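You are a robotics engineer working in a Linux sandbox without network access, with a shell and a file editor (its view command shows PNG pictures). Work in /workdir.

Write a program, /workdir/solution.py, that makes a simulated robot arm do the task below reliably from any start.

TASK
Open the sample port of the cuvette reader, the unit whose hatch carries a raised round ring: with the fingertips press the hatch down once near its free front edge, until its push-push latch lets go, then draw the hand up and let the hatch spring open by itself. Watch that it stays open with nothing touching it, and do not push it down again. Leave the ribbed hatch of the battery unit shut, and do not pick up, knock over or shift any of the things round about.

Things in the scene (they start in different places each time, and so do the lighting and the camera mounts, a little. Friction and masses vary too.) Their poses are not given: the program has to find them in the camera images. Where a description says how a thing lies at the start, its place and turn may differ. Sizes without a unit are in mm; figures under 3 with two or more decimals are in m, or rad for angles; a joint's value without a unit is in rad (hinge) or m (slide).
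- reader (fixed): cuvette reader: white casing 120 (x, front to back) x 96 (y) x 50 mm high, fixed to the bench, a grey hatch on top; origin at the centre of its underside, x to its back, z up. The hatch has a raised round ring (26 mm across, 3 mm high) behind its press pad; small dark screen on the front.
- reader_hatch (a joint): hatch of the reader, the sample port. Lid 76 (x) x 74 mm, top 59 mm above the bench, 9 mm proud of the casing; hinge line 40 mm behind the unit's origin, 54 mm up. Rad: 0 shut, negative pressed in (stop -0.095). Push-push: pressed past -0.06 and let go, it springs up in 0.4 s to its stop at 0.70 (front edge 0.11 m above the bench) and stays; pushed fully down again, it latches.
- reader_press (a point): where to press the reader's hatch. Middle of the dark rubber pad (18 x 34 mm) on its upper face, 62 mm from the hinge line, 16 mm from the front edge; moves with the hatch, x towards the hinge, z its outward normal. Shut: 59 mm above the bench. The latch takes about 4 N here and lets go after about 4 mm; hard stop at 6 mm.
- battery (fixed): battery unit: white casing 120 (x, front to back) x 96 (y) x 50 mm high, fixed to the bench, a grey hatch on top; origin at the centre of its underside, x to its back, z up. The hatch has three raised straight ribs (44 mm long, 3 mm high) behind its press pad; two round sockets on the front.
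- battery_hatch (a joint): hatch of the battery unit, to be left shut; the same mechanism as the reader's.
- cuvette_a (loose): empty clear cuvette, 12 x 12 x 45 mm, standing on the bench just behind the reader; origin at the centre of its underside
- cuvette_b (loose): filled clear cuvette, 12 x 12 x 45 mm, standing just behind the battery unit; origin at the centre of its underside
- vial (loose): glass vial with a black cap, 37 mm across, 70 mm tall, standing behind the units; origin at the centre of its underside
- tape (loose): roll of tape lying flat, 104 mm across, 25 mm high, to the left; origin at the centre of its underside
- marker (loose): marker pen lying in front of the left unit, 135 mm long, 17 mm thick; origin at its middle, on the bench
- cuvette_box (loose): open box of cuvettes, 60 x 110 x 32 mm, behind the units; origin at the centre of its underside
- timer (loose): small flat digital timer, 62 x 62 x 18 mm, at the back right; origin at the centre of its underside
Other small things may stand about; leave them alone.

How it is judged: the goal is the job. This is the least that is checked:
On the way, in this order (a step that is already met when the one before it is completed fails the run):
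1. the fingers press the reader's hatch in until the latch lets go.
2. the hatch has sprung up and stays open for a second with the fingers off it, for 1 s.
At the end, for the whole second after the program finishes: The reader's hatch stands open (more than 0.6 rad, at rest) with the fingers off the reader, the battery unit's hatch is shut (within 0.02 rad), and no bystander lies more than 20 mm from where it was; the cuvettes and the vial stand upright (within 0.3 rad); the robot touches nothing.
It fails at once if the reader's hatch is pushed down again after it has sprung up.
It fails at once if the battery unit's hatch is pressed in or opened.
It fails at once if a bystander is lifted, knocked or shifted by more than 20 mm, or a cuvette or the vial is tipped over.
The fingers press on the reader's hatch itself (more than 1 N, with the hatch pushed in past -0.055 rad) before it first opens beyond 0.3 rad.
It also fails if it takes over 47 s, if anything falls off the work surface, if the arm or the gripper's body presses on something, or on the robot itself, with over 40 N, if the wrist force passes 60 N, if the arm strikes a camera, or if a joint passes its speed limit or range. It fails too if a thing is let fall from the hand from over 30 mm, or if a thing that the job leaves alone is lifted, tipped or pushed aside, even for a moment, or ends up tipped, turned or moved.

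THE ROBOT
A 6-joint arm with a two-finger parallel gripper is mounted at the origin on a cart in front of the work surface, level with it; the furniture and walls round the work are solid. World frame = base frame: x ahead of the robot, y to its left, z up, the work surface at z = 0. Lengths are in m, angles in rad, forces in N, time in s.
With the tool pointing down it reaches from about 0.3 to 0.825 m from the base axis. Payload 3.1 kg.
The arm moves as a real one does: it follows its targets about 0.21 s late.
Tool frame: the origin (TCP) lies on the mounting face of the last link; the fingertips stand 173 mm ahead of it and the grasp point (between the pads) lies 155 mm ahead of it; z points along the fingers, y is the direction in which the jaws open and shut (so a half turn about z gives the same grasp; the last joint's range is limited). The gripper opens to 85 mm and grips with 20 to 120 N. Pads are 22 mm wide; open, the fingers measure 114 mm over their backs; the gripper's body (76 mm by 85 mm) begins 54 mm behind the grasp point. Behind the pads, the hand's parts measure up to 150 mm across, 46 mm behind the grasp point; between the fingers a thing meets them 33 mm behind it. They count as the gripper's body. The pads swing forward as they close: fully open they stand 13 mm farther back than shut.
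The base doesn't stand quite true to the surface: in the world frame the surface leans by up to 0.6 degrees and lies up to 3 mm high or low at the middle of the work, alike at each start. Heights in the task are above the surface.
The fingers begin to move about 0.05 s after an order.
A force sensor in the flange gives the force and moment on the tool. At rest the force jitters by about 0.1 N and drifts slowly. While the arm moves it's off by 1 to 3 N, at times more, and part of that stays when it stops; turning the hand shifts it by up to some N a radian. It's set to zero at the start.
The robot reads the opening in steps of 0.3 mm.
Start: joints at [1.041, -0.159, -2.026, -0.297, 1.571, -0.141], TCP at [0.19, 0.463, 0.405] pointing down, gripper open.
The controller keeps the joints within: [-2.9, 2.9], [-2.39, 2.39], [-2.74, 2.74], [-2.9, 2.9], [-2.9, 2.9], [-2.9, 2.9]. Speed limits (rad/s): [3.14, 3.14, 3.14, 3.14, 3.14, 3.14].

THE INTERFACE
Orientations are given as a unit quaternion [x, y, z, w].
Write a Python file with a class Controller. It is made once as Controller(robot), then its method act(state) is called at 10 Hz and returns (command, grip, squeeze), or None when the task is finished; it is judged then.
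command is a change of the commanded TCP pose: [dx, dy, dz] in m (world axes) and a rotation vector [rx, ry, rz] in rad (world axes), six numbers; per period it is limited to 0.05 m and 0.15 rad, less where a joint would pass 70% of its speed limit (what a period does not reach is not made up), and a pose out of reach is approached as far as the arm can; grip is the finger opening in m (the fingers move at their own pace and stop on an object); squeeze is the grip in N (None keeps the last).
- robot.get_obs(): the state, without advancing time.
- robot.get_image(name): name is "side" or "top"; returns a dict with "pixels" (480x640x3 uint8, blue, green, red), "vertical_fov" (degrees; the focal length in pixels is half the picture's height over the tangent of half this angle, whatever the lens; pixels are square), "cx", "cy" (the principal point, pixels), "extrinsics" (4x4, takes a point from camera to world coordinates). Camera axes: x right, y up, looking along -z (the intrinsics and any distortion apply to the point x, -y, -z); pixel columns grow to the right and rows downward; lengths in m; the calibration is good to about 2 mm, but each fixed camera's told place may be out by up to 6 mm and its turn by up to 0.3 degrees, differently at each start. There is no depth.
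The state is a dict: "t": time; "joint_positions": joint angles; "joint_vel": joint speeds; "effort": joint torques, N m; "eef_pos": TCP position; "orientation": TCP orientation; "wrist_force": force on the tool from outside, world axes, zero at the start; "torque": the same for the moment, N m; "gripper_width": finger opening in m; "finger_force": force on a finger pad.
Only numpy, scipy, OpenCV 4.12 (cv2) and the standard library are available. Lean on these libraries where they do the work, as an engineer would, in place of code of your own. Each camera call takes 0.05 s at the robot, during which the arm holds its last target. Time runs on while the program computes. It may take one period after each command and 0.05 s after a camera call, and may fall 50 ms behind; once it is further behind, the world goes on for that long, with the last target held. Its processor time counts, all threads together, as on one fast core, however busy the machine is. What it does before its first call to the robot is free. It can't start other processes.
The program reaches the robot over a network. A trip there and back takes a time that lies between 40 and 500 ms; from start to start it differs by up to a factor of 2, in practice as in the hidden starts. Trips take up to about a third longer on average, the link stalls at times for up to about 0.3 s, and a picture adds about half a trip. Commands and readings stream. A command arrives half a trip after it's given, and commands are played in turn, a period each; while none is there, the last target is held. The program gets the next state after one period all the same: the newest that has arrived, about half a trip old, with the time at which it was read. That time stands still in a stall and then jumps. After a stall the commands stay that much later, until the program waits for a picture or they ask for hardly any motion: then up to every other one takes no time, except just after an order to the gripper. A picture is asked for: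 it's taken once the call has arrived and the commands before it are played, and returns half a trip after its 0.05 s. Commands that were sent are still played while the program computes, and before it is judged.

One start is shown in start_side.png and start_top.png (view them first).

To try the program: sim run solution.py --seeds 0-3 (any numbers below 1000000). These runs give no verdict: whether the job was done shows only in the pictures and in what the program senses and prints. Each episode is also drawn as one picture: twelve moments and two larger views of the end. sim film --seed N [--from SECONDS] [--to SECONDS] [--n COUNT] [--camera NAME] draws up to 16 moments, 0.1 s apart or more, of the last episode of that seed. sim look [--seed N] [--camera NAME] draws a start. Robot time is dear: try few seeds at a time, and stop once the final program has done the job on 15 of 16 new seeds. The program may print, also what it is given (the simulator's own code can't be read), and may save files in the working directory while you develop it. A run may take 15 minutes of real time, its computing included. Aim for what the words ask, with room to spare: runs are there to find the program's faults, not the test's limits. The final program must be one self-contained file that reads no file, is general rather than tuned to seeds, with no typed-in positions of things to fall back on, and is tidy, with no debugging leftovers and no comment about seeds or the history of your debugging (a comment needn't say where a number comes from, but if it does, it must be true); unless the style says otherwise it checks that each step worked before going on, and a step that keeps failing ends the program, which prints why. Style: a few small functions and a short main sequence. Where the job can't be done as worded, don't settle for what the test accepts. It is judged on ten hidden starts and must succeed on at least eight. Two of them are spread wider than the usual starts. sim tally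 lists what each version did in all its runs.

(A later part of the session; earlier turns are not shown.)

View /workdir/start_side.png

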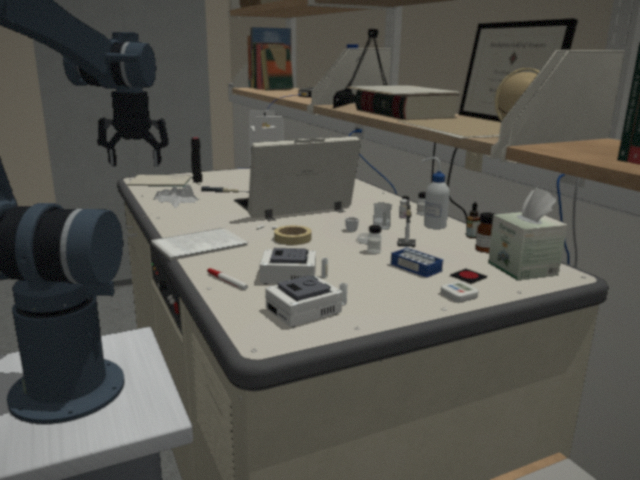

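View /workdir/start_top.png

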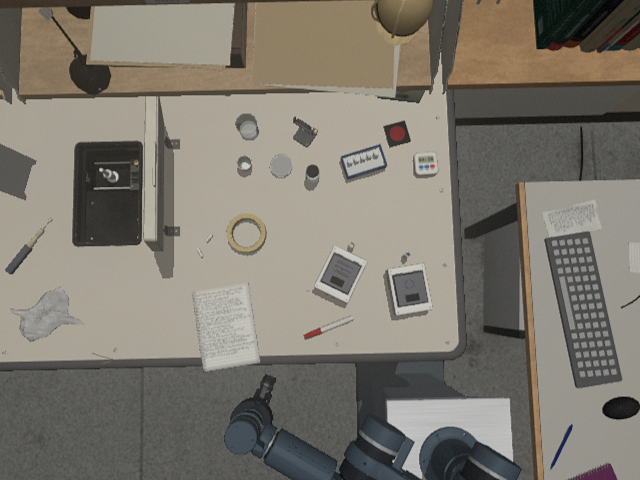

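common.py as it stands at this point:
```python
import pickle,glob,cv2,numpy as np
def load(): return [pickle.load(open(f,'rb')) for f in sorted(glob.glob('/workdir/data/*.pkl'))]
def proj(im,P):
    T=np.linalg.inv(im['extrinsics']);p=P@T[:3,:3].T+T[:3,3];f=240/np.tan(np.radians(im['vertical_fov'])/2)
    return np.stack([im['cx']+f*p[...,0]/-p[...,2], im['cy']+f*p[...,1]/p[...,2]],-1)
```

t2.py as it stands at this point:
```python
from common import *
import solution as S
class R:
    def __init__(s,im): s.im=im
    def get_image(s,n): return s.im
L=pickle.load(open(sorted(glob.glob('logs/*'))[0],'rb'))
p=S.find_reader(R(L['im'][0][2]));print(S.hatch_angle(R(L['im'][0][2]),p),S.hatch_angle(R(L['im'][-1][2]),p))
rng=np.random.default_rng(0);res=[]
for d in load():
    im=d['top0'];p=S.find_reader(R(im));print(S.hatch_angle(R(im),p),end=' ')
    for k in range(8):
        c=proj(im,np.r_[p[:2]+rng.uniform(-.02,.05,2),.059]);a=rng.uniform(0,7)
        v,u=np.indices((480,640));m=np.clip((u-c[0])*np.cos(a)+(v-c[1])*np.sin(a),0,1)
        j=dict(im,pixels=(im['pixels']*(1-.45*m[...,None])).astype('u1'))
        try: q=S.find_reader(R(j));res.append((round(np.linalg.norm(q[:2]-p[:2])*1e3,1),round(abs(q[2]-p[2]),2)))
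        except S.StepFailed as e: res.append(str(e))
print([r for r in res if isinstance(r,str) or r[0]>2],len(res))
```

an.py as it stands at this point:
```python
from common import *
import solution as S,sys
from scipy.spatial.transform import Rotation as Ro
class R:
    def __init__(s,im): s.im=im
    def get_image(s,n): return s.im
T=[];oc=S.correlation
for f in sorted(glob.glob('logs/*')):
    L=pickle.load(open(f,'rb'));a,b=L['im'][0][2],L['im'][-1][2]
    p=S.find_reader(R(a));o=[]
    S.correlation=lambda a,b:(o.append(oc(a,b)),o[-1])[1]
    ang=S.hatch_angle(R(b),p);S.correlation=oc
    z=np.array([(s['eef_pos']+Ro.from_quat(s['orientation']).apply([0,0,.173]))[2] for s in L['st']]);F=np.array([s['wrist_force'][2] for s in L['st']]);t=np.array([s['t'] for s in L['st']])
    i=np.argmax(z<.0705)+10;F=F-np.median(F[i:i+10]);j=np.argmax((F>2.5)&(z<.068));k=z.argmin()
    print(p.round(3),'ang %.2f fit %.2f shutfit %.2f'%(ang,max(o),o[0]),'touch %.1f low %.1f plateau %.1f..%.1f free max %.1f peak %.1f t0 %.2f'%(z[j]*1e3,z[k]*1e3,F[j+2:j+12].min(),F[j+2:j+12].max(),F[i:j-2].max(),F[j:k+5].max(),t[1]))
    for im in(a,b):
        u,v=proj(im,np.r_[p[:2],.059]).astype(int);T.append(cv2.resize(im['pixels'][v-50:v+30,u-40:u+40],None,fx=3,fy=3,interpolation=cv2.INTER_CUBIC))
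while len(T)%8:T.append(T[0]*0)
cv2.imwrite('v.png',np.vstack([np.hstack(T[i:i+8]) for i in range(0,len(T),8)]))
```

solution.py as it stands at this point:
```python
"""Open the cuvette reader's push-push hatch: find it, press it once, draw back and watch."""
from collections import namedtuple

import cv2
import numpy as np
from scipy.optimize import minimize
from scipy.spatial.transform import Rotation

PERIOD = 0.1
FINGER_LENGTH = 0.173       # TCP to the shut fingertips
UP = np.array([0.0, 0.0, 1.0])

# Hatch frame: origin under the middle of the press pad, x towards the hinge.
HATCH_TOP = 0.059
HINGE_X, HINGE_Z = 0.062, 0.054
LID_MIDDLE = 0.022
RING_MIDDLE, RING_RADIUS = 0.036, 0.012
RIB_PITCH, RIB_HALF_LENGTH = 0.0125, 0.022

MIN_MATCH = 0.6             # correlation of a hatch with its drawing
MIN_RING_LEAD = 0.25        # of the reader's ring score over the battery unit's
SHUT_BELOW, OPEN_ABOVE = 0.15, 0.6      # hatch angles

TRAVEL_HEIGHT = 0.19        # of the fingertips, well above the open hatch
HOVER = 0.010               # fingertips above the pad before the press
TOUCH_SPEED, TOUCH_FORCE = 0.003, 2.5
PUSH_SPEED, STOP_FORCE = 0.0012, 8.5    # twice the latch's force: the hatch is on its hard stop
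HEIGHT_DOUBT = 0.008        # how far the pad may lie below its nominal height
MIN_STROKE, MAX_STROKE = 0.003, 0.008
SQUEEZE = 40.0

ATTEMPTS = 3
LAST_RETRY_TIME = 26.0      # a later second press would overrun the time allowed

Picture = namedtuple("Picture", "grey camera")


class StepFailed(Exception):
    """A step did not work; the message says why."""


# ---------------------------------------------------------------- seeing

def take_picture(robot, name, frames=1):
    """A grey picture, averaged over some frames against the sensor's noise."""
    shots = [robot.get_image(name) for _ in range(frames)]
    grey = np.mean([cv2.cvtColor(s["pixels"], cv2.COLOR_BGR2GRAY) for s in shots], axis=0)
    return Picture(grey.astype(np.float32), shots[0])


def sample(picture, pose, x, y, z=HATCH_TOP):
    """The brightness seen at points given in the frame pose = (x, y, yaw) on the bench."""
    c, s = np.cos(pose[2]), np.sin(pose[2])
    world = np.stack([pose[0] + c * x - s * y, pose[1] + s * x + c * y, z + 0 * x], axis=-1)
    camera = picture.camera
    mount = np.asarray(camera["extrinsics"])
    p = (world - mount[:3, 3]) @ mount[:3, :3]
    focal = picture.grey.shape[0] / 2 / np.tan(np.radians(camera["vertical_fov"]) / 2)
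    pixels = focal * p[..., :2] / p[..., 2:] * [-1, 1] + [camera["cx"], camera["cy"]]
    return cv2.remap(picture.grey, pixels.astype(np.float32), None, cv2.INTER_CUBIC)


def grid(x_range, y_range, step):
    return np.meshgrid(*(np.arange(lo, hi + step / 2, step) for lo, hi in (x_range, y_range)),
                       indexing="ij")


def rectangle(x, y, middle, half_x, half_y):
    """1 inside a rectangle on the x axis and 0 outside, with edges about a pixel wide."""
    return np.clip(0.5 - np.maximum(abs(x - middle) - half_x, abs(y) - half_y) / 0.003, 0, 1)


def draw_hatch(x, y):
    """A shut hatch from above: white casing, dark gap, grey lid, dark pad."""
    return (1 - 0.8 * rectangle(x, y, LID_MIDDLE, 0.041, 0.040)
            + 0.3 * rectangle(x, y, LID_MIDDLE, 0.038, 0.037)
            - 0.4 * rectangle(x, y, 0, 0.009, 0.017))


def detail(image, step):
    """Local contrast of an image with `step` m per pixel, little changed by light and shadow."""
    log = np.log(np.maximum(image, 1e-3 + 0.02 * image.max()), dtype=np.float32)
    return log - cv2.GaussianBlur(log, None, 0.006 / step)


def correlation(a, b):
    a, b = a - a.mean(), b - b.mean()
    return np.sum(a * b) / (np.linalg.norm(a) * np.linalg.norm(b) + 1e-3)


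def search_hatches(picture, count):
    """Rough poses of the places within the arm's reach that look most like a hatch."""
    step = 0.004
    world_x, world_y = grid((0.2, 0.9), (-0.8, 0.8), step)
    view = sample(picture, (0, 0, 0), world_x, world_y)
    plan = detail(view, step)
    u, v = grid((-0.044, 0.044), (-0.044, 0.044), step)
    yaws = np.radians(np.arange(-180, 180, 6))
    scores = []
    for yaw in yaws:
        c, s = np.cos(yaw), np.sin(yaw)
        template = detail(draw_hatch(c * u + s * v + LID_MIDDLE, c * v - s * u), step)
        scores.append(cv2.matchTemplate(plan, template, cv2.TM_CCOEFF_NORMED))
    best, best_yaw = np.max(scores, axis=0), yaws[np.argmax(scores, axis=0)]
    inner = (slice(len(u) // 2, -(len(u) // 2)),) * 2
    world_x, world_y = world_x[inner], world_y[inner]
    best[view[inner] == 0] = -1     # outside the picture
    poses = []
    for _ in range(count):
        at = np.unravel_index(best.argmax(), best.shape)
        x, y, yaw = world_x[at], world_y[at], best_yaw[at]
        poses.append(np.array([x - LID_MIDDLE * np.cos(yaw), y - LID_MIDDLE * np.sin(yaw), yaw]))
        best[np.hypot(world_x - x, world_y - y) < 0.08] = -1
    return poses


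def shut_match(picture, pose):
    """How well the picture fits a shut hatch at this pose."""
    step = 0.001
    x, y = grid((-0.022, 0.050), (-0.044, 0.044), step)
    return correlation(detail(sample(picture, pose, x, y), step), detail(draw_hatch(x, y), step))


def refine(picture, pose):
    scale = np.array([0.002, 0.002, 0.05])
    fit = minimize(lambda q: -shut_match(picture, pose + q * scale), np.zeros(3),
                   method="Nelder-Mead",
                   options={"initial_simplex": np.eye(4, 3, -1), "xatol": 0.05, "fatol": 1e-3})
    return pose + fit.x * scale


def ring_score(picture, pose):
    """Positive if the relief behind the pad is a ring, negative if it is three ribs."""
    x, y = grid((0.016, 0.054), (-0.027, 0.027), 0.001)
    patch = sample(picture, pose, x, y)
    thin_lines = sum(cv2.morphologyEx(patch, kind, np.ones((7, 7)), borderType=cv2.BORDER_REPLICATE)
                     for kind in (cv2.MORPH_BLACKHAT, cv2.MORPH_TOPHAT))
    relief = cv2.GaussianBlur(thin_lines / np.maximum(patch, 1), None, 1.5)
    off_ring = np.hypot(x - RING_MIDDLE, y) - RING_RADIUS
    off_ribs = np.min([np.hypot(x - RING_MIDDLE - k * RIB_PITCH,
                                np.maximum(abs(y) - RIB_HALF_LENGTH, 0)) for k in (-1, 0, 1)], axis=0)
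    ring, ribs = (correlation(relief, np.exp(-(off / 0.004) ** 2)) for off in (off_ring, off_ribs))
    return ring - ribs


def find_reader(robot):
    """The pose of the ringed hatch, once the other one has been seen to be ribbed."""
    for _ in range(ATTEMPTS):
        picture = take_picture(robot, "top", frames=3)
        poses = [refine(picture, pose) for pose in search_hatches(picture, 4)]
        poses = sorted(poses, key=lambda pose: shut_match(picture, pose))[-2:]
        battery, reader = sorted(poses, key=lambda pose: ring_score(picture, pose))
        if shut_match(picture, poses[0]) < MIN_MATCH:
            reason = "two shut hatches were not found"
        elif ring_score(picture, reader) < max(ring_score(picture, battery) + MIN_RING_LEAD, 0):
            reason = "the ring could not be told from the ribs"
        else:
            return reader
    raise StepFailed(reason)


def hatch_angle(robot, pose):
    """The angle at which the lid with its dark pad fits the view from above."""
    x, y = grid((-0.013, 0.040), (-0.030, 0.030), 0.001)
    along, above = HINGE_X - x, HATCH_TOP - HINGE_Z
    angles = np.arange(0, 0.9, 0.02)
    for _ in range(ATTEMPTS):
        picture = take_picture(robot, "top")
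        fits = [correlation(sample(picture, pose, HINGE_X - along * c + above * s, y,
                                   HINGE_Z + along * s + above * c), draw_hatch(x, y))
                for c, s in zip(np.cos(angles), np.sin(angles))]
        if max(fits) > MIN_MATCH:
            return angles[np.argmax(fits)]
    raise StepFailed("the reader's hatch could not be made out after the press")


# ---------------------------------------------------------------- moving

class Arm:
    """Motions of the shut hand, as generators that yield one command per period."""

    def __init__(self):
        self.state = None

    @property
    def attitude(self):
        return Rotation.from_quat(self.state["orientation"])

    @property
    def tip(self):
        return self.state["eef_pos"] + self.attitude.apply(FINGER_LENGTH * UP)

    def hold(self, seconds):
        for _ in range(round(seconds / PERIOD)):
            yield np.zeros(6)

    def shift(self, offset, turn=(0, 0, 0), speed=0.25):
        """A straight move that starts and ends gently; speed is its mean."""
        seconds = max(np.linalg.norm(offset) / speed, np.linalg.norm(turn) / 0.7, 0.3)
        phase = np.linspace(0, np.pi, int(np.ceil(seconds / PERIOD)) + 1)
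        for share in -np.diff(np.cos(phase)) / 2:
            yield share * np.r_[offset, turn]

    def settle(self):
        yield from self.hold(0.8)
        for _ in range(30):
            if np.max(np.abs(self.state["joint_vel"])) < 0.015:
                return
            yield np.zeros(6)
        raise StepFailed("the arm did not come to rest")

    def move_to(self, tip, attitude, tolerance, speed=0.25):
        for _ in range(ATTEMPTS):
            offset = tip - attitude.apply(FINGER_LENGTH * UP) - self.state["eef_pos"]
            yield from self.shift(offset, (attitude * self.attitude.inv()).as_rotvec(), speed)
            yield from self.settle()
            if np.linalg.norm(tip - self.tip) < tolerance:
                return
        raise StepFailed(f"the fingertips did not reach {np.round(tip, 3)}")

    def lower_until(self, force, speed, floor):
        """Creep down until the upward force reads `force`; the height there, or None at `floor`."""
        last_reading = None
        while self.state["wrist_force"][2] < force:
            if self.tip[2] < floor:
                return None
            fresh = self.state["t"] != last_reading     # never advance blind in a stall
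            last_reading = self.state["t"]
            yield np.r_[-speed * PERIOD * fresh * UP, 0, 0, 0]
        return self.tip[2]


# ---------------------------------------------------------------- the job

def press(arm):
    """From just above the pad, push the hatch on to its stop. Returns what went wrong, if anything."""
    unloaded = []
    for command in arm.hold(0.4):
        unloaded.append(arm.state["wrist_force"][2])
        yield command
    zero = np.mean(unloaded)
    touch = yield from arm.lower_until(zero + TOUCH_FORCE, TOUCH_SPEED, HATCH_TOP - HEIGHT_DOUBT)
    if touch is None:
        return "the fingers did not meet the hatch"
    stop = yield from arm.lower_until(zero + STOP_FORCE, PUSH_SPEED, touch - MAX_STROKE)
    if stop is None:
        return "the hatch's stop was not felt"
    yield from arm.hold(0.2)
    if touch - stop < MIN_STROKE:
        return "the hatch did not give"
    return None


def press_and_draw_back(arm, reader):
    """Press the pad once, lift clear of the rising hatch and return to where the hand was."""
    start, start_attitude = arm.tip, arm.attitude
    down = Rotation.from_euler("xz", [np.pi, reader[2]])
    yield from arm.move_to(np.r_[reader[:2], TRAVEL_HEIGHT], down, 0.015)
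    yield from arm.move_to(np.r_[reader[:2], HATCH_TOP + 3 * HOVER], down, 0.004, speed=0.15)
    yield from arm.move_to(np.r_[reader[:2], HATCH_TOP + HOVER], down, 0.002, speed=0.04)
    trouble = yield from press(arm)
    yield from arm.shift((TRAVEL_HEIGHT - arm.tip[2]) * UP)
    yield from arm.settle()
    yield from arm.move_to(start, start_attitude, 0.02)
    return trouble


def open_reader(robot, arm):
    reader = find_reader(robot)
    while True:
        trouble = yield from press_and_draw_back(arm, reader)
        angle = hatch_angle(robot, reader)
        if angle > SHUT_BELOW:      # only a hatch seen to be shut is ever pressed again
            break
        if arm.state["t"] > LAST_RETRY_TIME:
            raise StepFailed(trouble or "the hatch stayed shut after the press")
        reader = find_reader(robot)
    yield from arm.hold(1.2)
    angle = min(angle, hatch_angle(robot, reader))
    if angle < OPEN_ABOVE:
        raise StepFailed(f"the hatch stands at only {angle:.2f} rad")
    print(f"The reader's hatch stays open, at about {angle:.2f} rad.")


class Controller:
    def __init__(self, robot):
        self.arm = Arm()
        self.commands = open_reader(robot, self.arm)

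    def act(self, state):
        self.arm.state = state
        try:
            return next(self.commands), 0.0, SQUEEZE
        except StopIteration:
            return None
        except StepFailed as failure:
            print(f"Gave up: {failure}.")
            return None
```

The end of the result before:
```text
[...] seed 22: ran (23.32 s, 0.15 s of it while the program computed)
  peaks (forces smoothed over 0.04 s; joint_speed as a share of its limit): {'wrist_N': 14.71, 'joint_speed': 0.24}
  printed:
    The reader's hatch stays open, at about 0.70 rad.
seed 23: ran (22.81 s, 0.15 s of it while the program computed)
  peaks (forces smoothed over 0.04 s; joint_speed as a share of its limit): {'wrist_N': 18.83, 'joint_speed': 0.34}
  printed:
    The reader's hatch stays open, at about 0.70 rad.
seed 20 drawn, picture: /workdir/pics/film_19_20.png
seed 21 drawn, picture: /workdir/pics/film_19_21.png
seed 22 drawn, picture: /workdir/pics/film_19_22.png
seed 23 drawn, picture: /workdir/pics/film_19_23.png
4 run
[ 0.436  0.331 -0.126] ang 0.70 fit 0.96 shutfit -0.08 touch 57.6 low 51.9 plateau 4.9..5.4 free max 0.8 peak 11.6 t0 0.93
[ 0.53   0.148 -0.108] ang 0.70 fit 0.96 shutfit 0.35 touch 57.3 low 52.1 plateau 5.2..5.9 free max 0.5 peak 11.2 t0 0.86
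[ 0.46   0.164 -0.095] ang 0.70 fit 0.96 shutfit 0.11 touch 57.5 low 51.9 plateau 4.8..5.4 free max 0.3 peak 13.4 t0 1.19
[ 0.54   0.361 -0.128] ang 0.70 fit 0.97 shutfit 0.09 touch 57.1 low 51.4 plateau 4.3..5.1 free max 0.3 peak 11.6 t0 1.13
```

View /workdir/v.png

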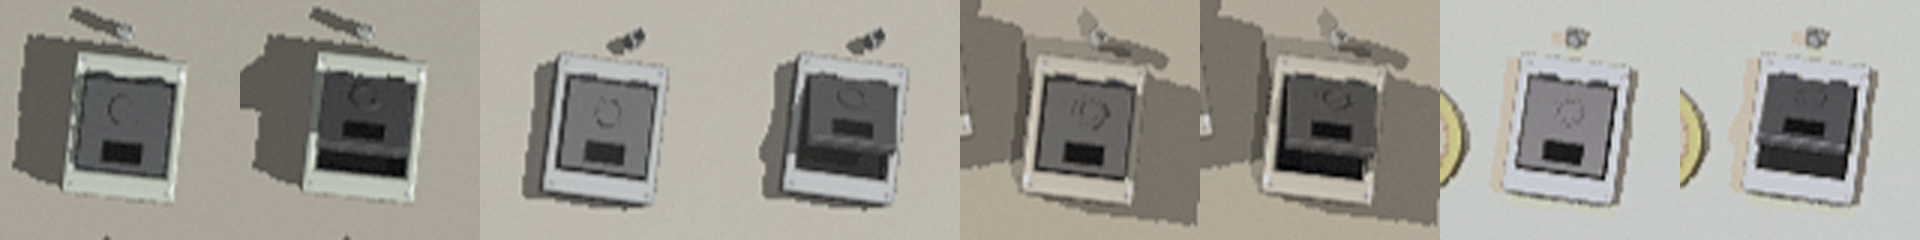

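```bash
cd /workdir; sed -i 's/^LAST_RETRY_TIME = 26.0/LAST_RETRY_TIME = 23.0/' solution.py; mkdir -p looks; for s in $(seq 100 139); do f=$(sim look --seed $s --camera top | sed 's/picture: //'); cp $f looks/$s.png; done
cat > t4.py <<'E'
from common import *
import solution as S
cam=load()[1]['top0'];T=[]
ims=[dict(cam,pixels=cv2.imread(f)) for f in sorted(glob.glob('looks/*'))]+[pickle.load(open(f,'rb'))['im'][0][2] for f in sorted(glob.glob('logs/*'))]
print(ims[0]['pixels'].shape)
class R:
    def __init__(s,im): s.im=im
    def get_image(s,n): return s.im
for im in ims:
    pic=S.take_picture(R(im),'top');ps=sorted([S.refine(pic,p) for p in S.search_hatches(pic,4)],key=lambda p:-S.shut_match(pic,p))
    two=sorted(ps[:2],key=lambda p:-S.ring_score(pic,p))
    print([round(float(S.shut_match(pic,p)),2) for p in ps[:3]],[round(float(S.ring_score(pic,p)),2) for p in two],two[0].round(2))
    x,y=S.grid((-.03,.07),(-.05,.05),.0007)
    T.append(np.hstack([S.sample(pic,p,x,y)[::-1,::-1] for p in two]))
while len(T)%6:T.append(T[0]*0)
cv2.imwrite('v.png',np.vstack([np.hstack(T[i:i+6]) for i in range(0,len(T),6)]).clip(0,255).astype('u1'))
E
python3 t4.py; cat solution.py
```

View /workdir/v.png

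```text
(480, 640, 3)
[0.83, 0.77, 0.52] [0.48, 0.13] [ 0.58  0.17 -0.1 ]
[0.78, 0.76, 0.33] [0.64, -0.01] [ 0.54  0.37 -0.36]
[0.85, 0.82, 0.1] [0.54, 0.05] [ 0.48  0.06 -0.26]
[0.84, 0.78, 0.39] [0.57, -0.0] [ 0.49  0.3  -0.02]
[0.9, 0.89, 0.34] [0.67, 0.02] [ 0.63  0.07 -0.6 ]
[0.84, 0.8, 0.41] [0.57, -0.09] [ 0.5   0.42 -0.35]
[0.85, 0.84, 0.11] [0.42, -0.04] [ 0.59  0.34 -0.2 ]
[0.83, 0.78, 0.4] [0.6, 0.2] [0.5  0.03 0.15]
[0.87, 0.85, 0.45] [0.56, -0.31] [ 0.56  0.04 -0.3 ]
[0.9, 0.83, 0.09] [0.64, 0.06] [ 0.48  0.   -0.23]
[0.86, 0.84, 0.04] [0.17, 0.12] [0.55 0.03 0.32]
[0.91, 0.83, 0.12] [0.2, -0.11] [0.52 0.05 0.52]
[0.87, 0.86, 0.41] [0.52, -0.01] [ 0.48  0.08 -0.46]
[0.78, 0.72, 0.2] [0.55, 0.08] [ 0.48  0.05 -0.13]
[0.82, 0.8, 0.06] [0.57, -0.26] [0.62 0.22 0.07]
[0.83, 0.82, 0.38] [0.58, -0.03] [0.51 0.35 0.03]
[0.87, 0.79, 0.27] [0.65, -0.12] [0.46 0.04 0.15]
[0.79, 0.74, 0.36] [0.56, -0.13] [0.58 0.02 0.67]
[0.79, 0.75, 0.34] [0.5, 0.07] [0.47 0.3  0.22]
[0.85, 0.78, 0.45] [0.46, 0.17] [0.52 0.09 0.15]
[0.84, 0.72, 0.41] [0.64, -0.04] [0.59 0.03 0.39]
[0.74, 0.67, 0.41] [0.51, -0.02] [ 0.5   0.13 -0.13]
[0.86, 0.82, 0.11] [0.71, -0.13] [ 0.51  0.11 -0.23]
[0.89, 0.85, 0.34] [0.44, 0.02] [ 0.51  0.3  -0.17]
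[0.87, 0.86, 0.38] [0.63, -0.1] [0.47 0.26 0.25]
[0.85, 0.81, 0.26] [0.61, -0.02] [ 0.63  0.09 -0.6 ]
[0.89, 0.79, 0.28] [0.64, 0.07] [0.49 0.08 0.42]
[0.85, 0.84, 0.22] [0.54, 0.07] [0.56 0.02 0.42]
[0.87, 0.79, 0.4] [0.64, -0.01] [0.52 0.39 0.12]
[0.85, 0.79, 0.38] [0.7, -0.23] [0.57 0.29 0.18]
[0.81, 0.74, 0.46] [0.59, -0.14] [ 0.53  0.27 -0.15]
[0.8, 0.79, 0.13] [0.41, 0.08] [0.49 0.35 0.57]
[0.81, 0.7, 0.16] [0.58, -0.27] [0.6  0.26 0.32]
[0.82, 0.77, 0.33] [0.53, 0.04] [0.56 0.08 0.42]
[0.87, 0.84, 0.33] [0.57, -0.14] [0.43 0.4  0.12]
[0.85, 0.85, 0.3] [0.54, -0.01] [0.59 0.03 0.  ]
[0.79, 0.79, 0.39] [0.49, 0.08] [ 0.49  0.04 -0.45]
[0.85, 0.8, 0.38] [0.68, -0.3] [0.62 0.09 0.65]
[0.84, 0.76, 0.35] [0.56, -0.09] [0.58 0.03 0.19]
[0.85, 0.84, 0.38] [0.58, 0.14] [ 0.54  0.12 -0.34]
[0.89, 0.8, 0.36] [0.29, -0.2] [ 0.44  0.33 -0.13]
[0.89, 0.88, 0.48] [0.53, 0.1] [ 0.53  0.15 -0.11]
[0.88, 0.88, 0.31] [0.33, -0.0] [ 0.46  0.16 -0.09]
[0.85, 0.79, 0.21] [0.62, -0.01] [ 0.54  0.36 -0.13]
"""Open the cuvette reader's push-push hatch: find it, press it once, draw back and watch."""
from collections import namedtuple

import cv2
import numpy as np
from scipy.optimize import minimize
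from scipy.spatial.transform import Rotation

PERIOD = 0.1
FINGER_LENGTH = 0.173       # TCP to the shut fingertips
UP = np.array([0.0, 0.0, 1.0])

# Hatch frame: origin under the middle of the press pad, x towards the hinge.
HATCH_TOP = 0.059
HINGE_X, HINGE_Z = 0.062, 0.054
LID_MIDDLE = 0.022
RING_MIDDLE, RING_RADIUS = 0.036, 0.012
RIB_PITCH, RIB_HALF_LENGTH = 0.0125, 0.022

MIN_MATCH = 0.6             # correlation of a hatch with its drawing
MIN_RING_LEAD = 0.25        # of the reader's ring score over the battery unit's
SHUT_BELOW, OPEN_ABOVE = 0.15, 0.6      # hatch angles

TRAVEL_HEIGHT = 0.19        # of the fingertips, well above the open hatch
HOVER = 0.010               # fingertips above the pad before the press
TOUCH_SPEED, TOUCH_FORCE = 0.003, 2.5
PUSH_SPEED, STOP_FORCE = 0.0012, 8.5    # twice the latch's force: the hatch is on its hard stop
HEIGHT_DOUBT = 0.008        # how far the pad may lie below its nominal height
MIN_STROKE, MAX_STROKE = 0.003, 0.008
SQUEEZE = 40.0

ATTEMPTS = 3
LAST_RETRY_TIME = 23.0      # a later second press would overrun the time allowed

Picture = namedtuple("Picture", "grey camera")


class StepFailed(Exception):
    """A step did not work; the message says why."""


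# ---------------------------------------------------------------- seeing

def take_picture(robot, name, frames=1):
    """A grey picture, averaged over some frames against the sensor's noise."""
    shots = [robot.get_image(name) for _ in range(frames)]
    grey = np.mean([cv2.cvtColor(s["pixels"], cv2.COLOR_BGR2GRAY) for s in shots], axis=0)
    return Picture(grey.astype(np.float32), shots[0])


def sample(picture, pose, x, y, z=HATCH_TOP):
    """The brightness seen at points given in the frame pose = (x, y, yaw) on the bench."""
    c, s = np.cos(pose[2]), np.sin(pose[2])
    world = np.stack([pose[0] + c * x - s * y, pose[1] + s * x + c * y, z + 0 * x], axis=-1)
    camera = picture.camera
    mount = np.asarray(camera["extrinsics"])
    p = (world - mount[:3, 3]) @ mount[:3, :3]
    focal = picture.grey.shape[0] / 2 / np.tan(np.radians(camera["vertical_fov"]) / 2)
    pixels = focal * p[..., :2] / p[..., 2:] * [-1, 1] + [camera["cx"], camera["cy"]]
    return cv2.remap(picture.grey, pixels.astype(np.float32), None, cv2.INTER_CUBIC)


def grid(x_range, y_range, step):
    return np.meshgrid(*(np.arange(lo, hi + step / 2, step) for lo, hi in (x_range, y_range)),
                       indexing="ij")


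def rectangle(x, y, middle, half_x, half_y):
    """1 inside a rectangle on the x axis and 0 outside, with edges about a pixel wide."""
    return np.clip(0.5 - np.maximum(abs(x - middle) - half_x, abs(y) - half_y) / 0.003, 0, 1)


def draw_hatch(x, y):
    """A shut hatch from above: white casing, dark gap, grey lid, dark pad."""
    return (1 - 0.8 * rectangle(x, y, LID_MIDDLE, 0.041, 0.040)
            + 0.3 * rectangle(x, y, LID_MIDDLE, 0.038, 0.037)
            - 0.4 * rectangle(x, y, 0, 0.009, 0.017))


def detail(image, step):
    """Local contrast of an image with `step` m per pixel, little changed by light and shadow."""
    log = np.log(np.maximum(image, 1e-3 + 0.02 * image.max()), dtype=np.float32)
    return log - cv2.GaussianBlur(log, None, 0.006 / step)


def correlation(a, b):
    a, b = a - a.mean(), b - b.mean()
    return np.sum(a * b) / (np.linalg.norm(a) * np.linalg.norm(b) + 1e-3)


def search_hatches(picture, count):
    """Rough poses of the places within the arm's reach that look most like a hatch."""
    step = 0.004
    world_x, world_y = grid((0.2, 0.9), (-0.8, 0.8), step)
    view = sample(picture, (0, 0, 0), world_x, world_y)
    plan = detail(view, step)
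    u, v = grid((-0.044, 0.044), (-0.044, 0.044), step)
    yaws = np.radians(np.arange(-180, 180, 6))
    scores = []
    for yaw in yaws:
        c, s = np.cos(yaw), np.sin(yaw)
        template = detail(draw_hatch(c * u + s * v + LID_MIDDLE, c * v - s * u), step)
        scores.append(cv2.matchTemplate(plan, template, cv2.TM_CCOEFF_NORMED))
    best, best_yaw = np.max(scores, axis=0), yaws[np.argmax(scores, axis=0)]
    inner = (slice(len(u) // 2, -(len(u) // 2)),) * 2
    world_x, world_y = world_x[inner], world_y[inner]
    best[view[inner] == 0] = -1     # outside the picture
    poses = []
    for _ in range(count):
        at = np.unravel_index(best.argmax(), best.shape)
        x, y, yaw = world_x[at], world_y[at], best_yaw[at]
        poses.append(np.array([x - LID_MIDDLE * np.cos(yaw), y - LID_MIDDLE * np.sin(yaw), yaw]))
        best[np.hypot(world_x - x, world_y - y) < 0.08] = -1
    return poses


def shut_match(picture, pose):
    """How well the picture fits a shut hatch at this pose."""
    step = 0.001
    x, y = grid((-0.022, 0.050), (-0.044, 0.044), step)
    return correlation(detail(sample(picture, pose, x, y), step), detail(draw_hatch(x, y), step))


def refine(picture, pose):
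    scale = np.array([0.002, 0.002, 0.05])
    fit = minimize(lambda q: -shut_match(picture, pose + q * scale), np.zeros(3),
                   method="Nelder-Mead",
                   options={"initial_simplex": np.eye(4, 3, -1), "xatol": 0.05, "fatol": 1e-3})
    return pose + fit.x * scale


def ring_score(picture, pose):
    """Positive if the relief behind the pad is a ring, negative if it is three ribs."""
    x, y = grid((0.016, 0.054), (-0.027, 0.027), 0.001)
    patch = sample(picture, pose, x, y)
    thin_lines = sum(cv2.morphologyEx(patch, kind, np.ones((7, 7)), borderType=cv2.BORDER_REPLICATE)
                     for kind in (cv2.MORPH_BLACKHAT, cv2.MORPH_TOPHAT))
    relief = cv2.GaussianBlur(thin_lines / np.maximum(patch, 1), None, 1.5)
    off_ring = np.hypot(x - RING_MIDDLE, y) - RING_RADIUS
    off_ribs = np.min([np.hypot(x - RING_MIDDLE - k * RIB_PITCH,
                                np.maximum(abs(y) - RIB_HALF_LENGTH, 0)) for k in (-1, 0, 1)], axis=0)
    ring, ribs = (correlation(relief, np.exp(-(off / 0.004) ** 2)) for off in (off_ring, off_ribs))
    return ring - ribs


def find_reader(robot):
    """The pose of the ringed hatch, once the other one has been seen to be ribbed."""
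    for _ in range(ATTEMPTS):
        picture = take_picture(robot, "top", frames=3)
        poses = [refine(picture, pose) for pose in search_hatches(picture, 4)]
        poses = sorted(poses, key=lambda pose: shut_match(picture, pose))[-2:]
        battery, reader = sorted(poses, key=lambda pose: ring_score(picture, pose))
        if shut_match(picture, poses[0]) < MIN_MATCH:
            reason = "two shut hatches were not found"
        elif ring_score(picture, reader) < max(ring_score(picture, battery) + MIN_RING_LEAD, 0):
            reason = "the ring could not be told from the ribs"
        else:
            return reader
    raise StepFailed(reason)


def hatch_angle(robot, pose):
    """The angle at which the lid with its dark pad fits the view from above."""
    x, y = grid((-0.013, 0.040), (-0.030, 0.030), 0.001)
    along, above = HINGE_X - x, HATCH_TOP - HINGE_Z
    angles = np.arange(0, 0.9, 0.02)
    for _ in range(ATTEMPTS):
        picture = take_picture(robot, "top")
        fits = [correlation(sample(picture, pose, HINGE_X - along * c + above * s, y,
                                   HINGE_Z + along * s + above * c), draw_hatch(x, y))
                for c, s in zip(np.cos(angles), np.sin(angles))]
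        if max(fits) > MIN_MATCH:
            return angles[np.argmax(fits)]
    raise StepFailed("the reader's hatch could not be made out after the press")


# ---------------------------------------------------------------- moving

class Arm:
    """Motions of the shut hand, as generators that yield one command per period."""

    def __init__(self):
        self.state = None

    @property
    def attitude(self):
        return Rotation.from_quat(self.state["orientation"])

    @property
    def tip(self):
        return self.state["eef_pos"] + self.attitude.apply(FINGER_LENGTH * UP)

    def hold(self, seconds):
        for _ in range(round(seconds / PERIOD)):
            yield np.zeros(6)

    def shift(self, offset, turn=(0, 0, 0), speed=0.25):
        """A straight move that starts and ends gently; speed is its mean."""
        seconds = max(np.linalg.norm(offset) / speed, np.linalg.norm(turn) / 0.7, 0.3)
        phase = np.linspace(0, np.pi, int(np.ceil(seconds / PERIOD)) + 1)
        for share in -np.diff(np.cos(phase)) / 2:
            yield share * np.r_[offset, turn]

    def settle(self):
        yield from self.hold(0.8)
        for _ in range(30):
            if np.max(np.abs(self.state["joint_vel"])) < 0.015:
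                return
            yield np.zeros(6)
        raise StepFailed("the arm did not come to rest")

    def move_to(self, tip, attitude, tolerance, speed=0.25):
        for _ in range(ATTEMPTS):
            offset = tip - attitude.apply(FINGER_LENGTH * UP) - self.state["eef_pos"]
            yield from self.shift(offset, (attitude * self.attitude.inv()).as_rotvec(), speed)
            yield from self.settle()
            if np.linalg.norm(tip - self.tip) < tolerance:
                return
        raise StepFailed(f"the fingertips did not reach {np.round(tip, 3)}")

    def lower_until(self, force, speed, floor):
        """Creep down until the upward force reads `force`; the height there, or None at `floor`."""
        last_reading = None
        while self.state["wrist_force"][2] < force:
            if self.tip[2] < floor:
                return None
            fresh = self.state["t"] != last_reading     # never advance blind in a stall
            last_reading = self.state["t"]
            yield np.r_[-speed * PERIOD * fresh * UP, 0, 0, 0]
        return self.tip[2]


# ---------------------------------------------------------------- the job

def press(arm):
    """From just above the pad, push the hatch on to its stop. Returns what went wrong, if anything."""
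    unloaded = []
    for command in arm.hold(0.4):
        unloaded.append(arm.state["wrist_force"][2])
        yield command
    zero = np.mean(unloaded)
    touch = yield from arm.lower_until(zero + TOUCH_FORCE, TOUCH_SPEED, HATCH_TOP - HEIGHT_DOUBT)
    if touch is None:
        return "the fingers did not meet the hatch"
    stop = yield from arm.lower_until(zero + STOP_FORCE, PUSH_SPEED, touch - MAX_STROKE)
    if stop is None:
        return "the hatch's stop was not felt"
    yield from arm.hold(0.2)
    if touch - stop < MIN_STROKE:
        return "the hatch did not give"
    return None


def press_and_draw_back(arm, reader):
    """Press the pad once, lift clear of the rising hatch and return to where the hand was."""
    start, start_attitude = arm.tip, arm.attitude
    down = Rotation.from_euler("xz", [np.pi, reader[2]])
    yield from arm.move_to(np.r_[reader[:2], TRAVEL_HEIGHT], down, 0.015)
    yield from arm.move_to(np.r_[reader[:2], HATCH_TOP + 3 * HOVER], down, 0.004, speed=0.15)
    yield from arm.move_to(np.r_[reader[:2], HATCH_TOP + HOVER], down, 0.002, speed=0.04)
    trouble = yield from press(arm)
    yield from arm.shift((TRAVEL_HEIGHT - arm.tip[2]) * UP)
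    yield from arm.settle()
    yield from arm.move_to(start, start_attitude, 0.02)
    return trouble


def open_reader(robot, arm):
    reader = find_reader(robot)
    while True:
        trouble = yield from press_and_draw_back(arm, reader)
        angle = hatch_angle(robot, reader)
        if angle > SHUT_BELOW:      # only a hatch seen to be shut is ever pressed again
            break
        if arm.state["t"] > LAST_RETRY_TIME:
            raise StepFailed(trouble or "the hatch stayed shut after the press")
        reader = find_reader(robot)
    yield from arm.hold(1.2)
    angle = min(angle, hatch_angle(robot, reader))
    if angle < OPEN_ABOVE:
        raise StepFailed(f"the hatch stands at only {angle:.2f} rad")
    print(f"The reader's hatch stays open, at about {angle:.2f} rad.")


class Controller:
    def __init__(self, robot):
        self.arm = Arm()
        self.commands = open_reader(robot, self.arm)

    def act(self, state):
        self.arm.state = state
        try:
            return next(self.commands), 0.0, SQUEEZE
        except StopIteration:
            return None
        except StepFailed as failure:
            print(f"Gave up: {failure}.")
            return None
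```

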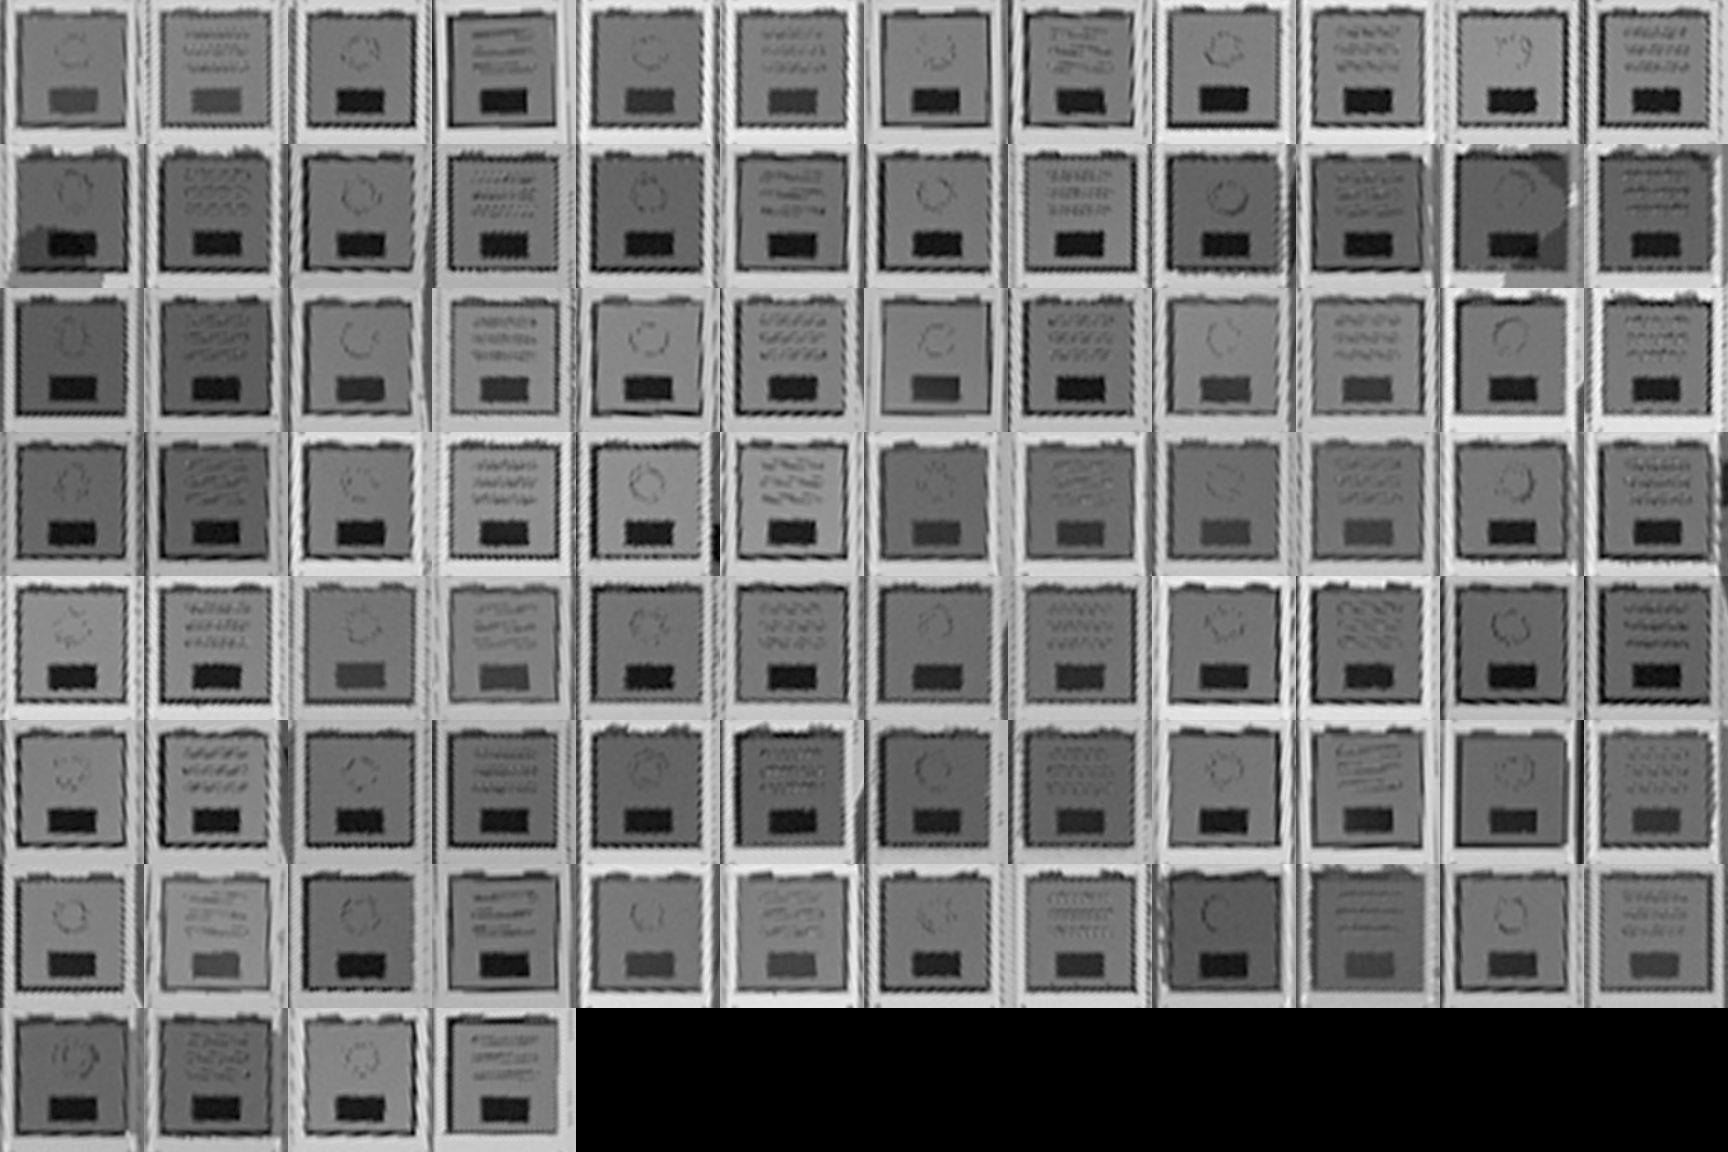

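```bash
cd /workdir; cat > t5.py <<'E'
from common import *
import solution as S
D=load();cam=D[1]['top0']
ims=[dict(cam,pixels=cv2.imread(f)) for f in sorted(glob.glob('looks/*'))]+[pickle.load(open(f,'rb'))['im'][0][2] for f in sorted(glob.glob('logs/*'))]+[d['top0'] for d in D]
class R:
    def __init__(s,im): s.im=im
    def get_image(s,n): return s.im
x,y=S.grid((0.016,0.056),(-.028,.028),.001);P=[]
for im in ims:
    pic=S.take_picture(R(im),'top');ps=sorted([S.refine(pic,p) for p in S.search_hatches(pic,4)],key=lambda p:-S.shut_match(pic,p))
    P.append([S.sample(pic,p,x,y) for p in sorted(ps[:2],key=lambda p:-S.ring_score(pic,p))])
pickle.dump((x,y,P),open('P.pk','wb'))
E
python3 t5.py; cat > t6.py <<'E'
from common import *
x,y,P=pickle.load(open('P.pk','rb'));rng=np.random.default_rng(0)
def rel(p,k,kinds):
    return sum(cv2.morphologyEx(p,kind,np.ones((k,k)),borderType=cv2.BORDER_REPLICATE) for kind in kinds)/p
BH,TH=cv2.MORPH_BLACKHAT,cv2.MORPH_TOPHAT
M=[np.mean([rel(p[i],7,[BH]) for p in P],0) for i in(0,1)]
cv2.imwrite('v.png',cv2.resize(np.hstack([m/m.max()*255 for m in M]),None,fx=10,fy=10,interpolation=0))
print(M[1][:,abs(y[0])<.02].mean(1).round(3))
r=np.hypot(x-.036,y);ring=abs(r-.012)<.003
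offr=np.min([abs(x-.036-k*.0125) for k in(-1,0,1)],0)
ribs=(offr<.004)&(abs(y)<.022)&(r>.018)
def sh(p):
    a=rng.uniform(0,7);m=np.clip(((x-rng.uniform(.02,.05))*np.cos(a)+(y-rng.uniform(-.02,.02))*np.sin(a))/.003,0,1);return (p*(1-.45*m)).astype('f4')
Q=[[sh(a),sh(b)] for a,b in P for _ in range(5)]
for k in(5,7,9):
 for kinds in([BH],[BH,TH]):
  for nm,f in dict(ratio=lambda R:np.log(R[ring].mean()/R[ribs].mean()),sq=lambda R:2*np.log(np.sqrt(R[ring]).mean()/np.sqrt(R[ribs]).mean()),med=lambda R:np.log(np.median(cv2.GaussianBlur(R,None,1.5)[ring])/np.median(cv2.GaussianBlur(R,None,1.5)[ribs])),ribs=lambda R:-np.log(np.median(cv2.GaussianBlur(R,None,1.5)[ribs]))).items():
    o=[]
    for Z in(P,Q):
        s=np.array([[f(rel(p,k,kinds)) for p in q] for q in Z]);d=s[:,0]-s[:,1]
        o.append('ringmin %.2f ribmax %.2f dmin %s dmean %.2f d/s %.1f'%(s[:,0].min(),s[:,1].max(),np.sort(d)[:2].round(2),d.mean(),d.mean()/d.std()))
    print(k,len(kinds),nm,*o,sep=' | ')
E
python3 t6.py
```

```text
[0.016 0.011 0.014 0.027 0.06  0.1   0.132 0.143 0.128 0.105 0.09  0.069
 0.038 0.017 0.013 0.027 0.067 0.11  0.141 0.148 0.129 0.105 0.088 0.066
 0.035 0.017 0.015 0.033 0.071 0.112 0.142 0.148 0.13  0.107 0.089 0.068
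 0.04  0.021 0.013 0.021 0.055]
5 | 1 | ratio | ringmin 1.07 ribmax 0.22 dmin [1.33 1.34] dmean 2.02 d/s 5.9 | ringmin 0.88 ribmax 0.42 dmin [1.04 1.1 ] dmean 2.01 d/s 5.4
5 | 1 | sq | ringmin 0.89 ribmax 0.20 dmin [1.17 1.3 ] dmean 1.99 d/s 5.4 | ringmin 0.62 ribmax 0.47 dmin [0.82 0.92] dmean 2.00 d/s 4.6
5 | 1 | med | ringmin 0.54 ribmax 0.18 dmin [0.73 0.98] dmean 1.76 d/s 4.3 | ringmin 0.34 ribmax 0.45 dmin [0.49 0.51] dmean 1.73 d/s 3.9
5 | 1 | ribs | ringmin 4.53 ribmax 3.59 dmin [1.23 1.24] dmean 1.85 d/s 5.8 | ringmin 4.47 ribmax 3.89 dmin [1.03 1.1 ] dmean 1.85 d/s 5.5
5 | 2 | ratio | ringmin 0.65 ribmax 0.43 dmin [0.67 0.82] dmean 1.38 d/s 4.6 | ringmin 0.50 ribmax 0.59 dmin [0.6  0.61] dmean 1.40 d/s 4.4
5 | 2 | sq | ringmin 0.63 ribmax 0.58 dmin [0.48 0.52] dmean 1.16 d/s 3.9 | ringmin 0.34 ribmax 0.70 dmin [0.39 0.39] dmean 1.21 d/s 3.5
5 | 2 | med | ringmin 0.36 ribmax 0.44 dmin [0.31 0.4 ] dmean 1.09 d/s 3.3 | ringmin 0.30 ribmax 0.57 dmin [0.16 0.22] dmean 1.10 d/s 3.2
5 | 2 | ribs | ringmin 3.82 ribmax 3.16 dmin [0.93 0.96] dmean 1.50 d/s 5.0 | ringmin 3.81 ribmax 3.33 dmin [0.87 0.89] dmean 1.52 d/s 4.9
7 | 1 | ratio | ringmin 1.06 ribmax 0.19 dmin [1.3  1.34] dmean 1.99 d/s 6.2 | ringmin 0.85 ribmax 0.38 dmin [1.08 1.12] dmean 1.97 d/s 5.7
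7 | 1 | sq | ringmin 0.91 ribmax 0.06 dmin [1.29 1.37] dmean 1.98 d/s 6.0 | ringmin 0.65 ribmax 0.37 dmin [0.89 0.98] dmean 1.98 d/s 5.0
7 | 1 | med | ringmin 0.66 ribmax 0.18 dmin [0.72 1.02] dmean 1.75 d/s 4.7 | ringmin 0.40 ribmax 0.46 dmin [0.42 0.46] dmean 1.71 d/s 4.2
7 | 1 | ribs | ringmin 4.13 ribmax 3.12 dmin [1.3  1.45] dmean 2.02 d/s 6.3 | ringmin 4.12 ribmax 3.43 dmin [1.16 1.2 ] dmean 1.99 d/s 6.1
7 | 2 | ratio | ringmin 0.49 ribmax 0.37 dmin [0.58 0.64] dmean 1.33 d/s 4.7 | ringmin 0.36 ribmax 0.57 dmin [0.34 0.56] dmean 1.34 d/s 4.4
7 | 2 | sq | ringmin 0.52 ribmax 0.45 dmin [0.5  0.58] dmean 1.16 d/s 4.4 | ringmin 0.32 ribmax 0.63 dmin [0.33 0.38] dmean 1.20 d/s 3.7
7 | 2 | med | ringmin 0.35 ribmax 0.38 dmin [0.26 0.38] dmean 1.12 d/s 3.6 | ringmin 0.21 ribmax 0.62 dmin [0.07 0.17] dmean 1.09 d/s 3.3
7 | 2 | ribs | ringmin 3.41 ribmax 2.68 dmin [1.06 1.09] dmean 1.65 d/s 5.6 | ringmin 3.36 ribmax 2.85 dmin [0.9  0.97] dmean 1.64 d/s 5.5
9 | 1 | ratio | ringmin 0.98 ribmax 0.13 dmin [1.3  1.34] dmean 1.88 d/s 6.6 | ringmin 0.85 ribmax 0.39 dmin [0.96 0.97] dmean 1.85 d/s 5.7
9 | 1 | sq | ringmin 0.86 ribmax 0.08 dmin [1.3  1.34] dmean 1.85 d/s 6.5 | ringmin 0.65 ribmax 0.39 dmin [0.75 0.78] dmean 1.84 d/s 4.8
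9 | 1 | med | ringmin 0.68 ribmax 0.16 dmin [0.67 1.02] dmean 1.63 d/s 5.0 | ringmin 0.38 ribmax 0.49 dmin [0.29 0.34] dmean 1.58 d/s 4.1
9 | 1 | ribs | ringmin 3.91 ribmax 2.92 dmin [1.27 1.32] dmean 2.03 d/s 5.8 | ringmin 3.79 ribmax 3.25 dmin [1.06 1.14] dmean 1.98 d/s 5.6
9 | 2 | ratio | ringmin 0.32 ribmax 0.38 dmin [0.24 0.58] dmean 1.19 d/s 4.3 | ringmin 0.17 ribmax 0.56 dmin [0.05 0.2 ] dmean 1.20 d/s 3.9
9 | 2 | sq | ringmin 0.37 ribmax 0.45 dmin [0.23 0.44] dmean 1.05 d/s 4.0 | ringmin 0.22 ribmax 0.65 dmin [0.04 0.12] dmean 1.08 d/s 3.3
9 | 2 | med | ringmin 0.40 ribmax 0.41 dmin [0.05 0.32] dmean 1.04 d/s 3.4 | ringmin 0.33 ribmax 0.58 dmin [-0.04  0.03] dmean 1.00 d/s 3.0
9 | 2 | ribs | ringmin 3.16 ribmax 2.43 dmin [1.02 1.15] dmean 1.73 d/s 5.5 | ringmin 3.13 ribmax 2.65 dmin [0.94 0.95] dmean 1.69 d/s 5.4
[ WARN:0@0.023] global loadsave.cpp:1063 imwrite_ Unsupported depth image for selected encoder is fallbacked to CV_8U.
```

```bash
cd /workdir; python3 - <<'E'
s=open('solution.py').read()
def rep(a,b):
    global s
    assert s.count(a)==1,a
    s=s.replace(a,b)
rep(s[s.index("def ring_score"):s.index("def find_reader")],'''def ring_score(picture, pose):
    """Log ratio of the thin dark lines where a ring would be to those where only ribs would be."""
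    x, y = grid((0.016, 0.056), (-0.028, 0.028), 0.001)
    patch = np.maximum(sample(picture, pose, x, y), 1)
    lines = cv2.morphologyEx(patch, cv2.MORPH_BLACKHAT, np.ones((7, 7)),
                             borderType=cv2.BORDER_REPLICATE) / patch + 1e-4
    off_ring = abs(np.hypot(x - RELIEF_MIDDLE, y) - RING_RADIUS)
    off_ribs = np.min([abs(x - RELIEF_MIDDLE - k * RIB_PITCH) for k in (-1, 0, 1)], axis=0)
    ribs_only = (off_ribs < 0.004) & (abs(y) < RIB_HALF_LENGTH) & (off_ring > 0.006)
    ribs_only &= np.hypot(x - RELIEF_MIDDLE, y) > RING_RADIUS
    return np.log(lines[off_ring < 0.003].mean() / lines[ribs_only].mean())


''')
rep('''    off_ring = abs(np.hypot(x - RELIEF_MIDDLE, y) - RING_RADIUS)
''','''    off_ring = np.hypot(x - RELIEF_MIDDLE, y) - RING_RADIUS
''')
rep("    ribs_only &= np.hypot(x - RELIEF_MIDDLE, y) > RING_RADIUS\n","")
rep("lines[off_ring < 0.003]","lines[abs(off_ring) < 0.003]")
rep("RING_MIDDLE, RING_RADIUS = 0.036, 0.012","RELIEF_MIDDLE = 0.036       # of the ring and of the three ribs\nRING_RADIUS = 0.012")
rep("MIN_RING_LEAD = 0.25 ","MIN_RING_LEAD = 0.5  ")
rep("MIN_MATCH = 0.6  ","MIN_MATCH = 0.55 ")
rep("< max(ring_score(picture, battery) + MIN_RING_LEAD, 0):","< max(ring_score(picture, battery), 0) + MIN_RING_LEAD:")
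rep('def take_picture(robot, name, frames=1):\n    """A grey picture,','def take_picture(robot, frames=1):\n    """A grey picture from the top camera,')
rep("get_image(name)",'get_image("top")')
rep('take_picture(robot, "top", frames=3)','take_picture(robot, frames=3)')
rep('take_picture(robot, "top")','take_picture(robot)')
rep("    yield from arm.move_to(np.r_[reader[:2], HATCH_TOP + 3 * HOVER], down, 0.004, speed=0.15)","    yield from arm.move_to(np.r_[reader[:2], HATCH_TOP + APPROACH], down, 0.004, speed=0.15)")
rep("HOVER = 0.010               # fingertips above the pad before the press","APPROACH, HOVER = 0.030, 0.010          # fingertips above the pad, on the way to the press")
rep('''"""From just above the pad, push the hatch on to its stop. Returns what went wrong, if anything."""''','''"""From just above the pad, push the hatch to its stop; returns what went wrong, or None."""''')
rep('''    return None


def press_and''','''    return None


def press_and''')
open('solution.py','w').write(s)
E
sed -i "s/,'top',3)/,3)/; s/R(im),'top')/R(im))/" t.py t4.py; python3 t4.py | awk -F'[][]' 'NR>1{print $4}' | tr '\n' ';'; python3 t2.py
python3 - <<'E'
from common import *
import solution as S
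class R:
    def __init__(s,im): s.im=im
    def get_image(s,n): return s.im
for f in sorted(glob.glob('logs/*'))+glob.glob('old/*'):
    L=pickle.load(open(f,'rb'))
    try: print('open hatch accepted as shut!',S.find_reader(R(L['im'][-1][2])))
    except S.StepFailed as e: print(e)
E
mv logs/* old
( cat solution.py; cat <<'E'
_p=press; _n=[0]
def press(arm):
    _n[0]+=1
    if _n[0]==1:
        yield from arm.hold(.4)
        yield from arm.lower_until(arm.state['wrist_force'][2]+2.5,.003,.05)
        yield from arm.hold(2.5)
        return 'injected shallow press'
    return (yield from _p(arm))
E
cat wrap.txt ) > fault_retry.py
for sg in -1 1; do ( cat solution.py; cat <<E
_q=press_and_draw_back
def press_and_draw_back(arm,r):
    t=yield from _q(arm,r+np.r_[$sg*.012*np.cos(r[2]),$sg*.012*np.sin(r[2]),0]); print('trouble',t); return t
E
cat wrap.txt ) > fault_bias$sg.py; done
sim run fault_retry.py --seeds 110; sim run fault_bias-1.py --seeds 21;  sim run fault_bias1.py --seeds 21; python3 an.py
```

```text
1.65, 0.08;1.95, -0.02;1.65, -0.16;1.72, -0.01;2.43, 0.14;1.97, -0.32;1.55, -0.41;1.99, -0.14;1.65, -0.41;2.07, -0.19;1.19, -0.1;1.41, -0.25;1.55, -0.16;2.02, -0.15;2.2, -0.38;1.83, -0.38;1.76, -0.24;2.15, -0.09;1.49, -0.03;1.64, 0.11;2.43, -0.11;1.31, -0.03;1.48, -0.17;2.25, 0.04;1.91, -0.29;1.82, -0.11;1.72, 0.02;1.72, -0.19;1.56, -0.16;2.34, -0.17;1.73, -0.21;1.48, -0.09;1.39, -0.24;1.72, -0.28;1.9, -0.26;1.55, -0.38;2.17, 0.09;1.92, -0.33;1.79, -0.08;1.53, -0.0;1.69, -0.02;2.29, -0.12;1.33, -0.2;1.97, -0.24;0.0 0.7000000000000001
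0.0 0.02 0.02 0.04 0.0 0.02 0.0 0.0 0.0 0.02 0.0 0.04 0.0 0.0 [] 112
two shut hatches were not found
the ring could not be told from the ribs
two shut hatches were not found
two shut hatches were not found
two shut hatches were not found
seed 110: ran (43.17 s, 0.26 s of it while the program computed)
  peaks (forces smoothed over 0.04 s; joint_speed as a share of its limit): {'wrist_N': 17.67, 'joint_speed': 0.3}
  printed:
    The reader's hatch stays open, at about 0.72 rad.
seed 110 drawn, picture: /workdir/pics/film_20_110.png
1 run
seed 21: ran (23.25 s, 0.12 s of it while the program computed)
  peaks (forces smoothed over 0.04 s; joint_speed as a share of its limit): {'wrist_N': 16.8, 'joint_speed': 0.3}
  printed:
    trouble None
    The reader's hatch stays open, at about 0.70 rad.
seed 21 drawn, picture: /workdir/pics/film_21_21.png
1 run
seed 21: ran (35.98 s, 0.27 s of it while the program computed)
  peaks (forces smoothed over 0.04 s; joint_speed as a share of its limit): {'wrist_N': 15.21, 'joint_speed': 0.28}
  printed:
    trouble the hatch did not give
    trouble None
    The reader's hatch stays open, at about 0.70 rad.
seed 21 drawn, picture: /workdir/pics/film_22_21.png
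1 run
[0.545 0.01  0.34 ] ang 0.72 fit 0.95 shutfit 0.25 touch 57.3 low 50.7 plateau 3.7..4.3 free max 0.3 peak 12.3 t0 0.80
[ 0.53   0.148 -0.108] ang 0.70 fit 0.96 shutfit 0.35 touch 57.3 low 50.9 plateau 4.0..4.8 free max 0.4 peak 12.1 t0 0.82
[ 0.53   0.148 -0.108] ang 0.70 fit 0.96 shutfit 0.36 touch 59.9 low 55.7 plateau -3.0..8.4 free max 0.5 peak 10.9 t0 0.83
```

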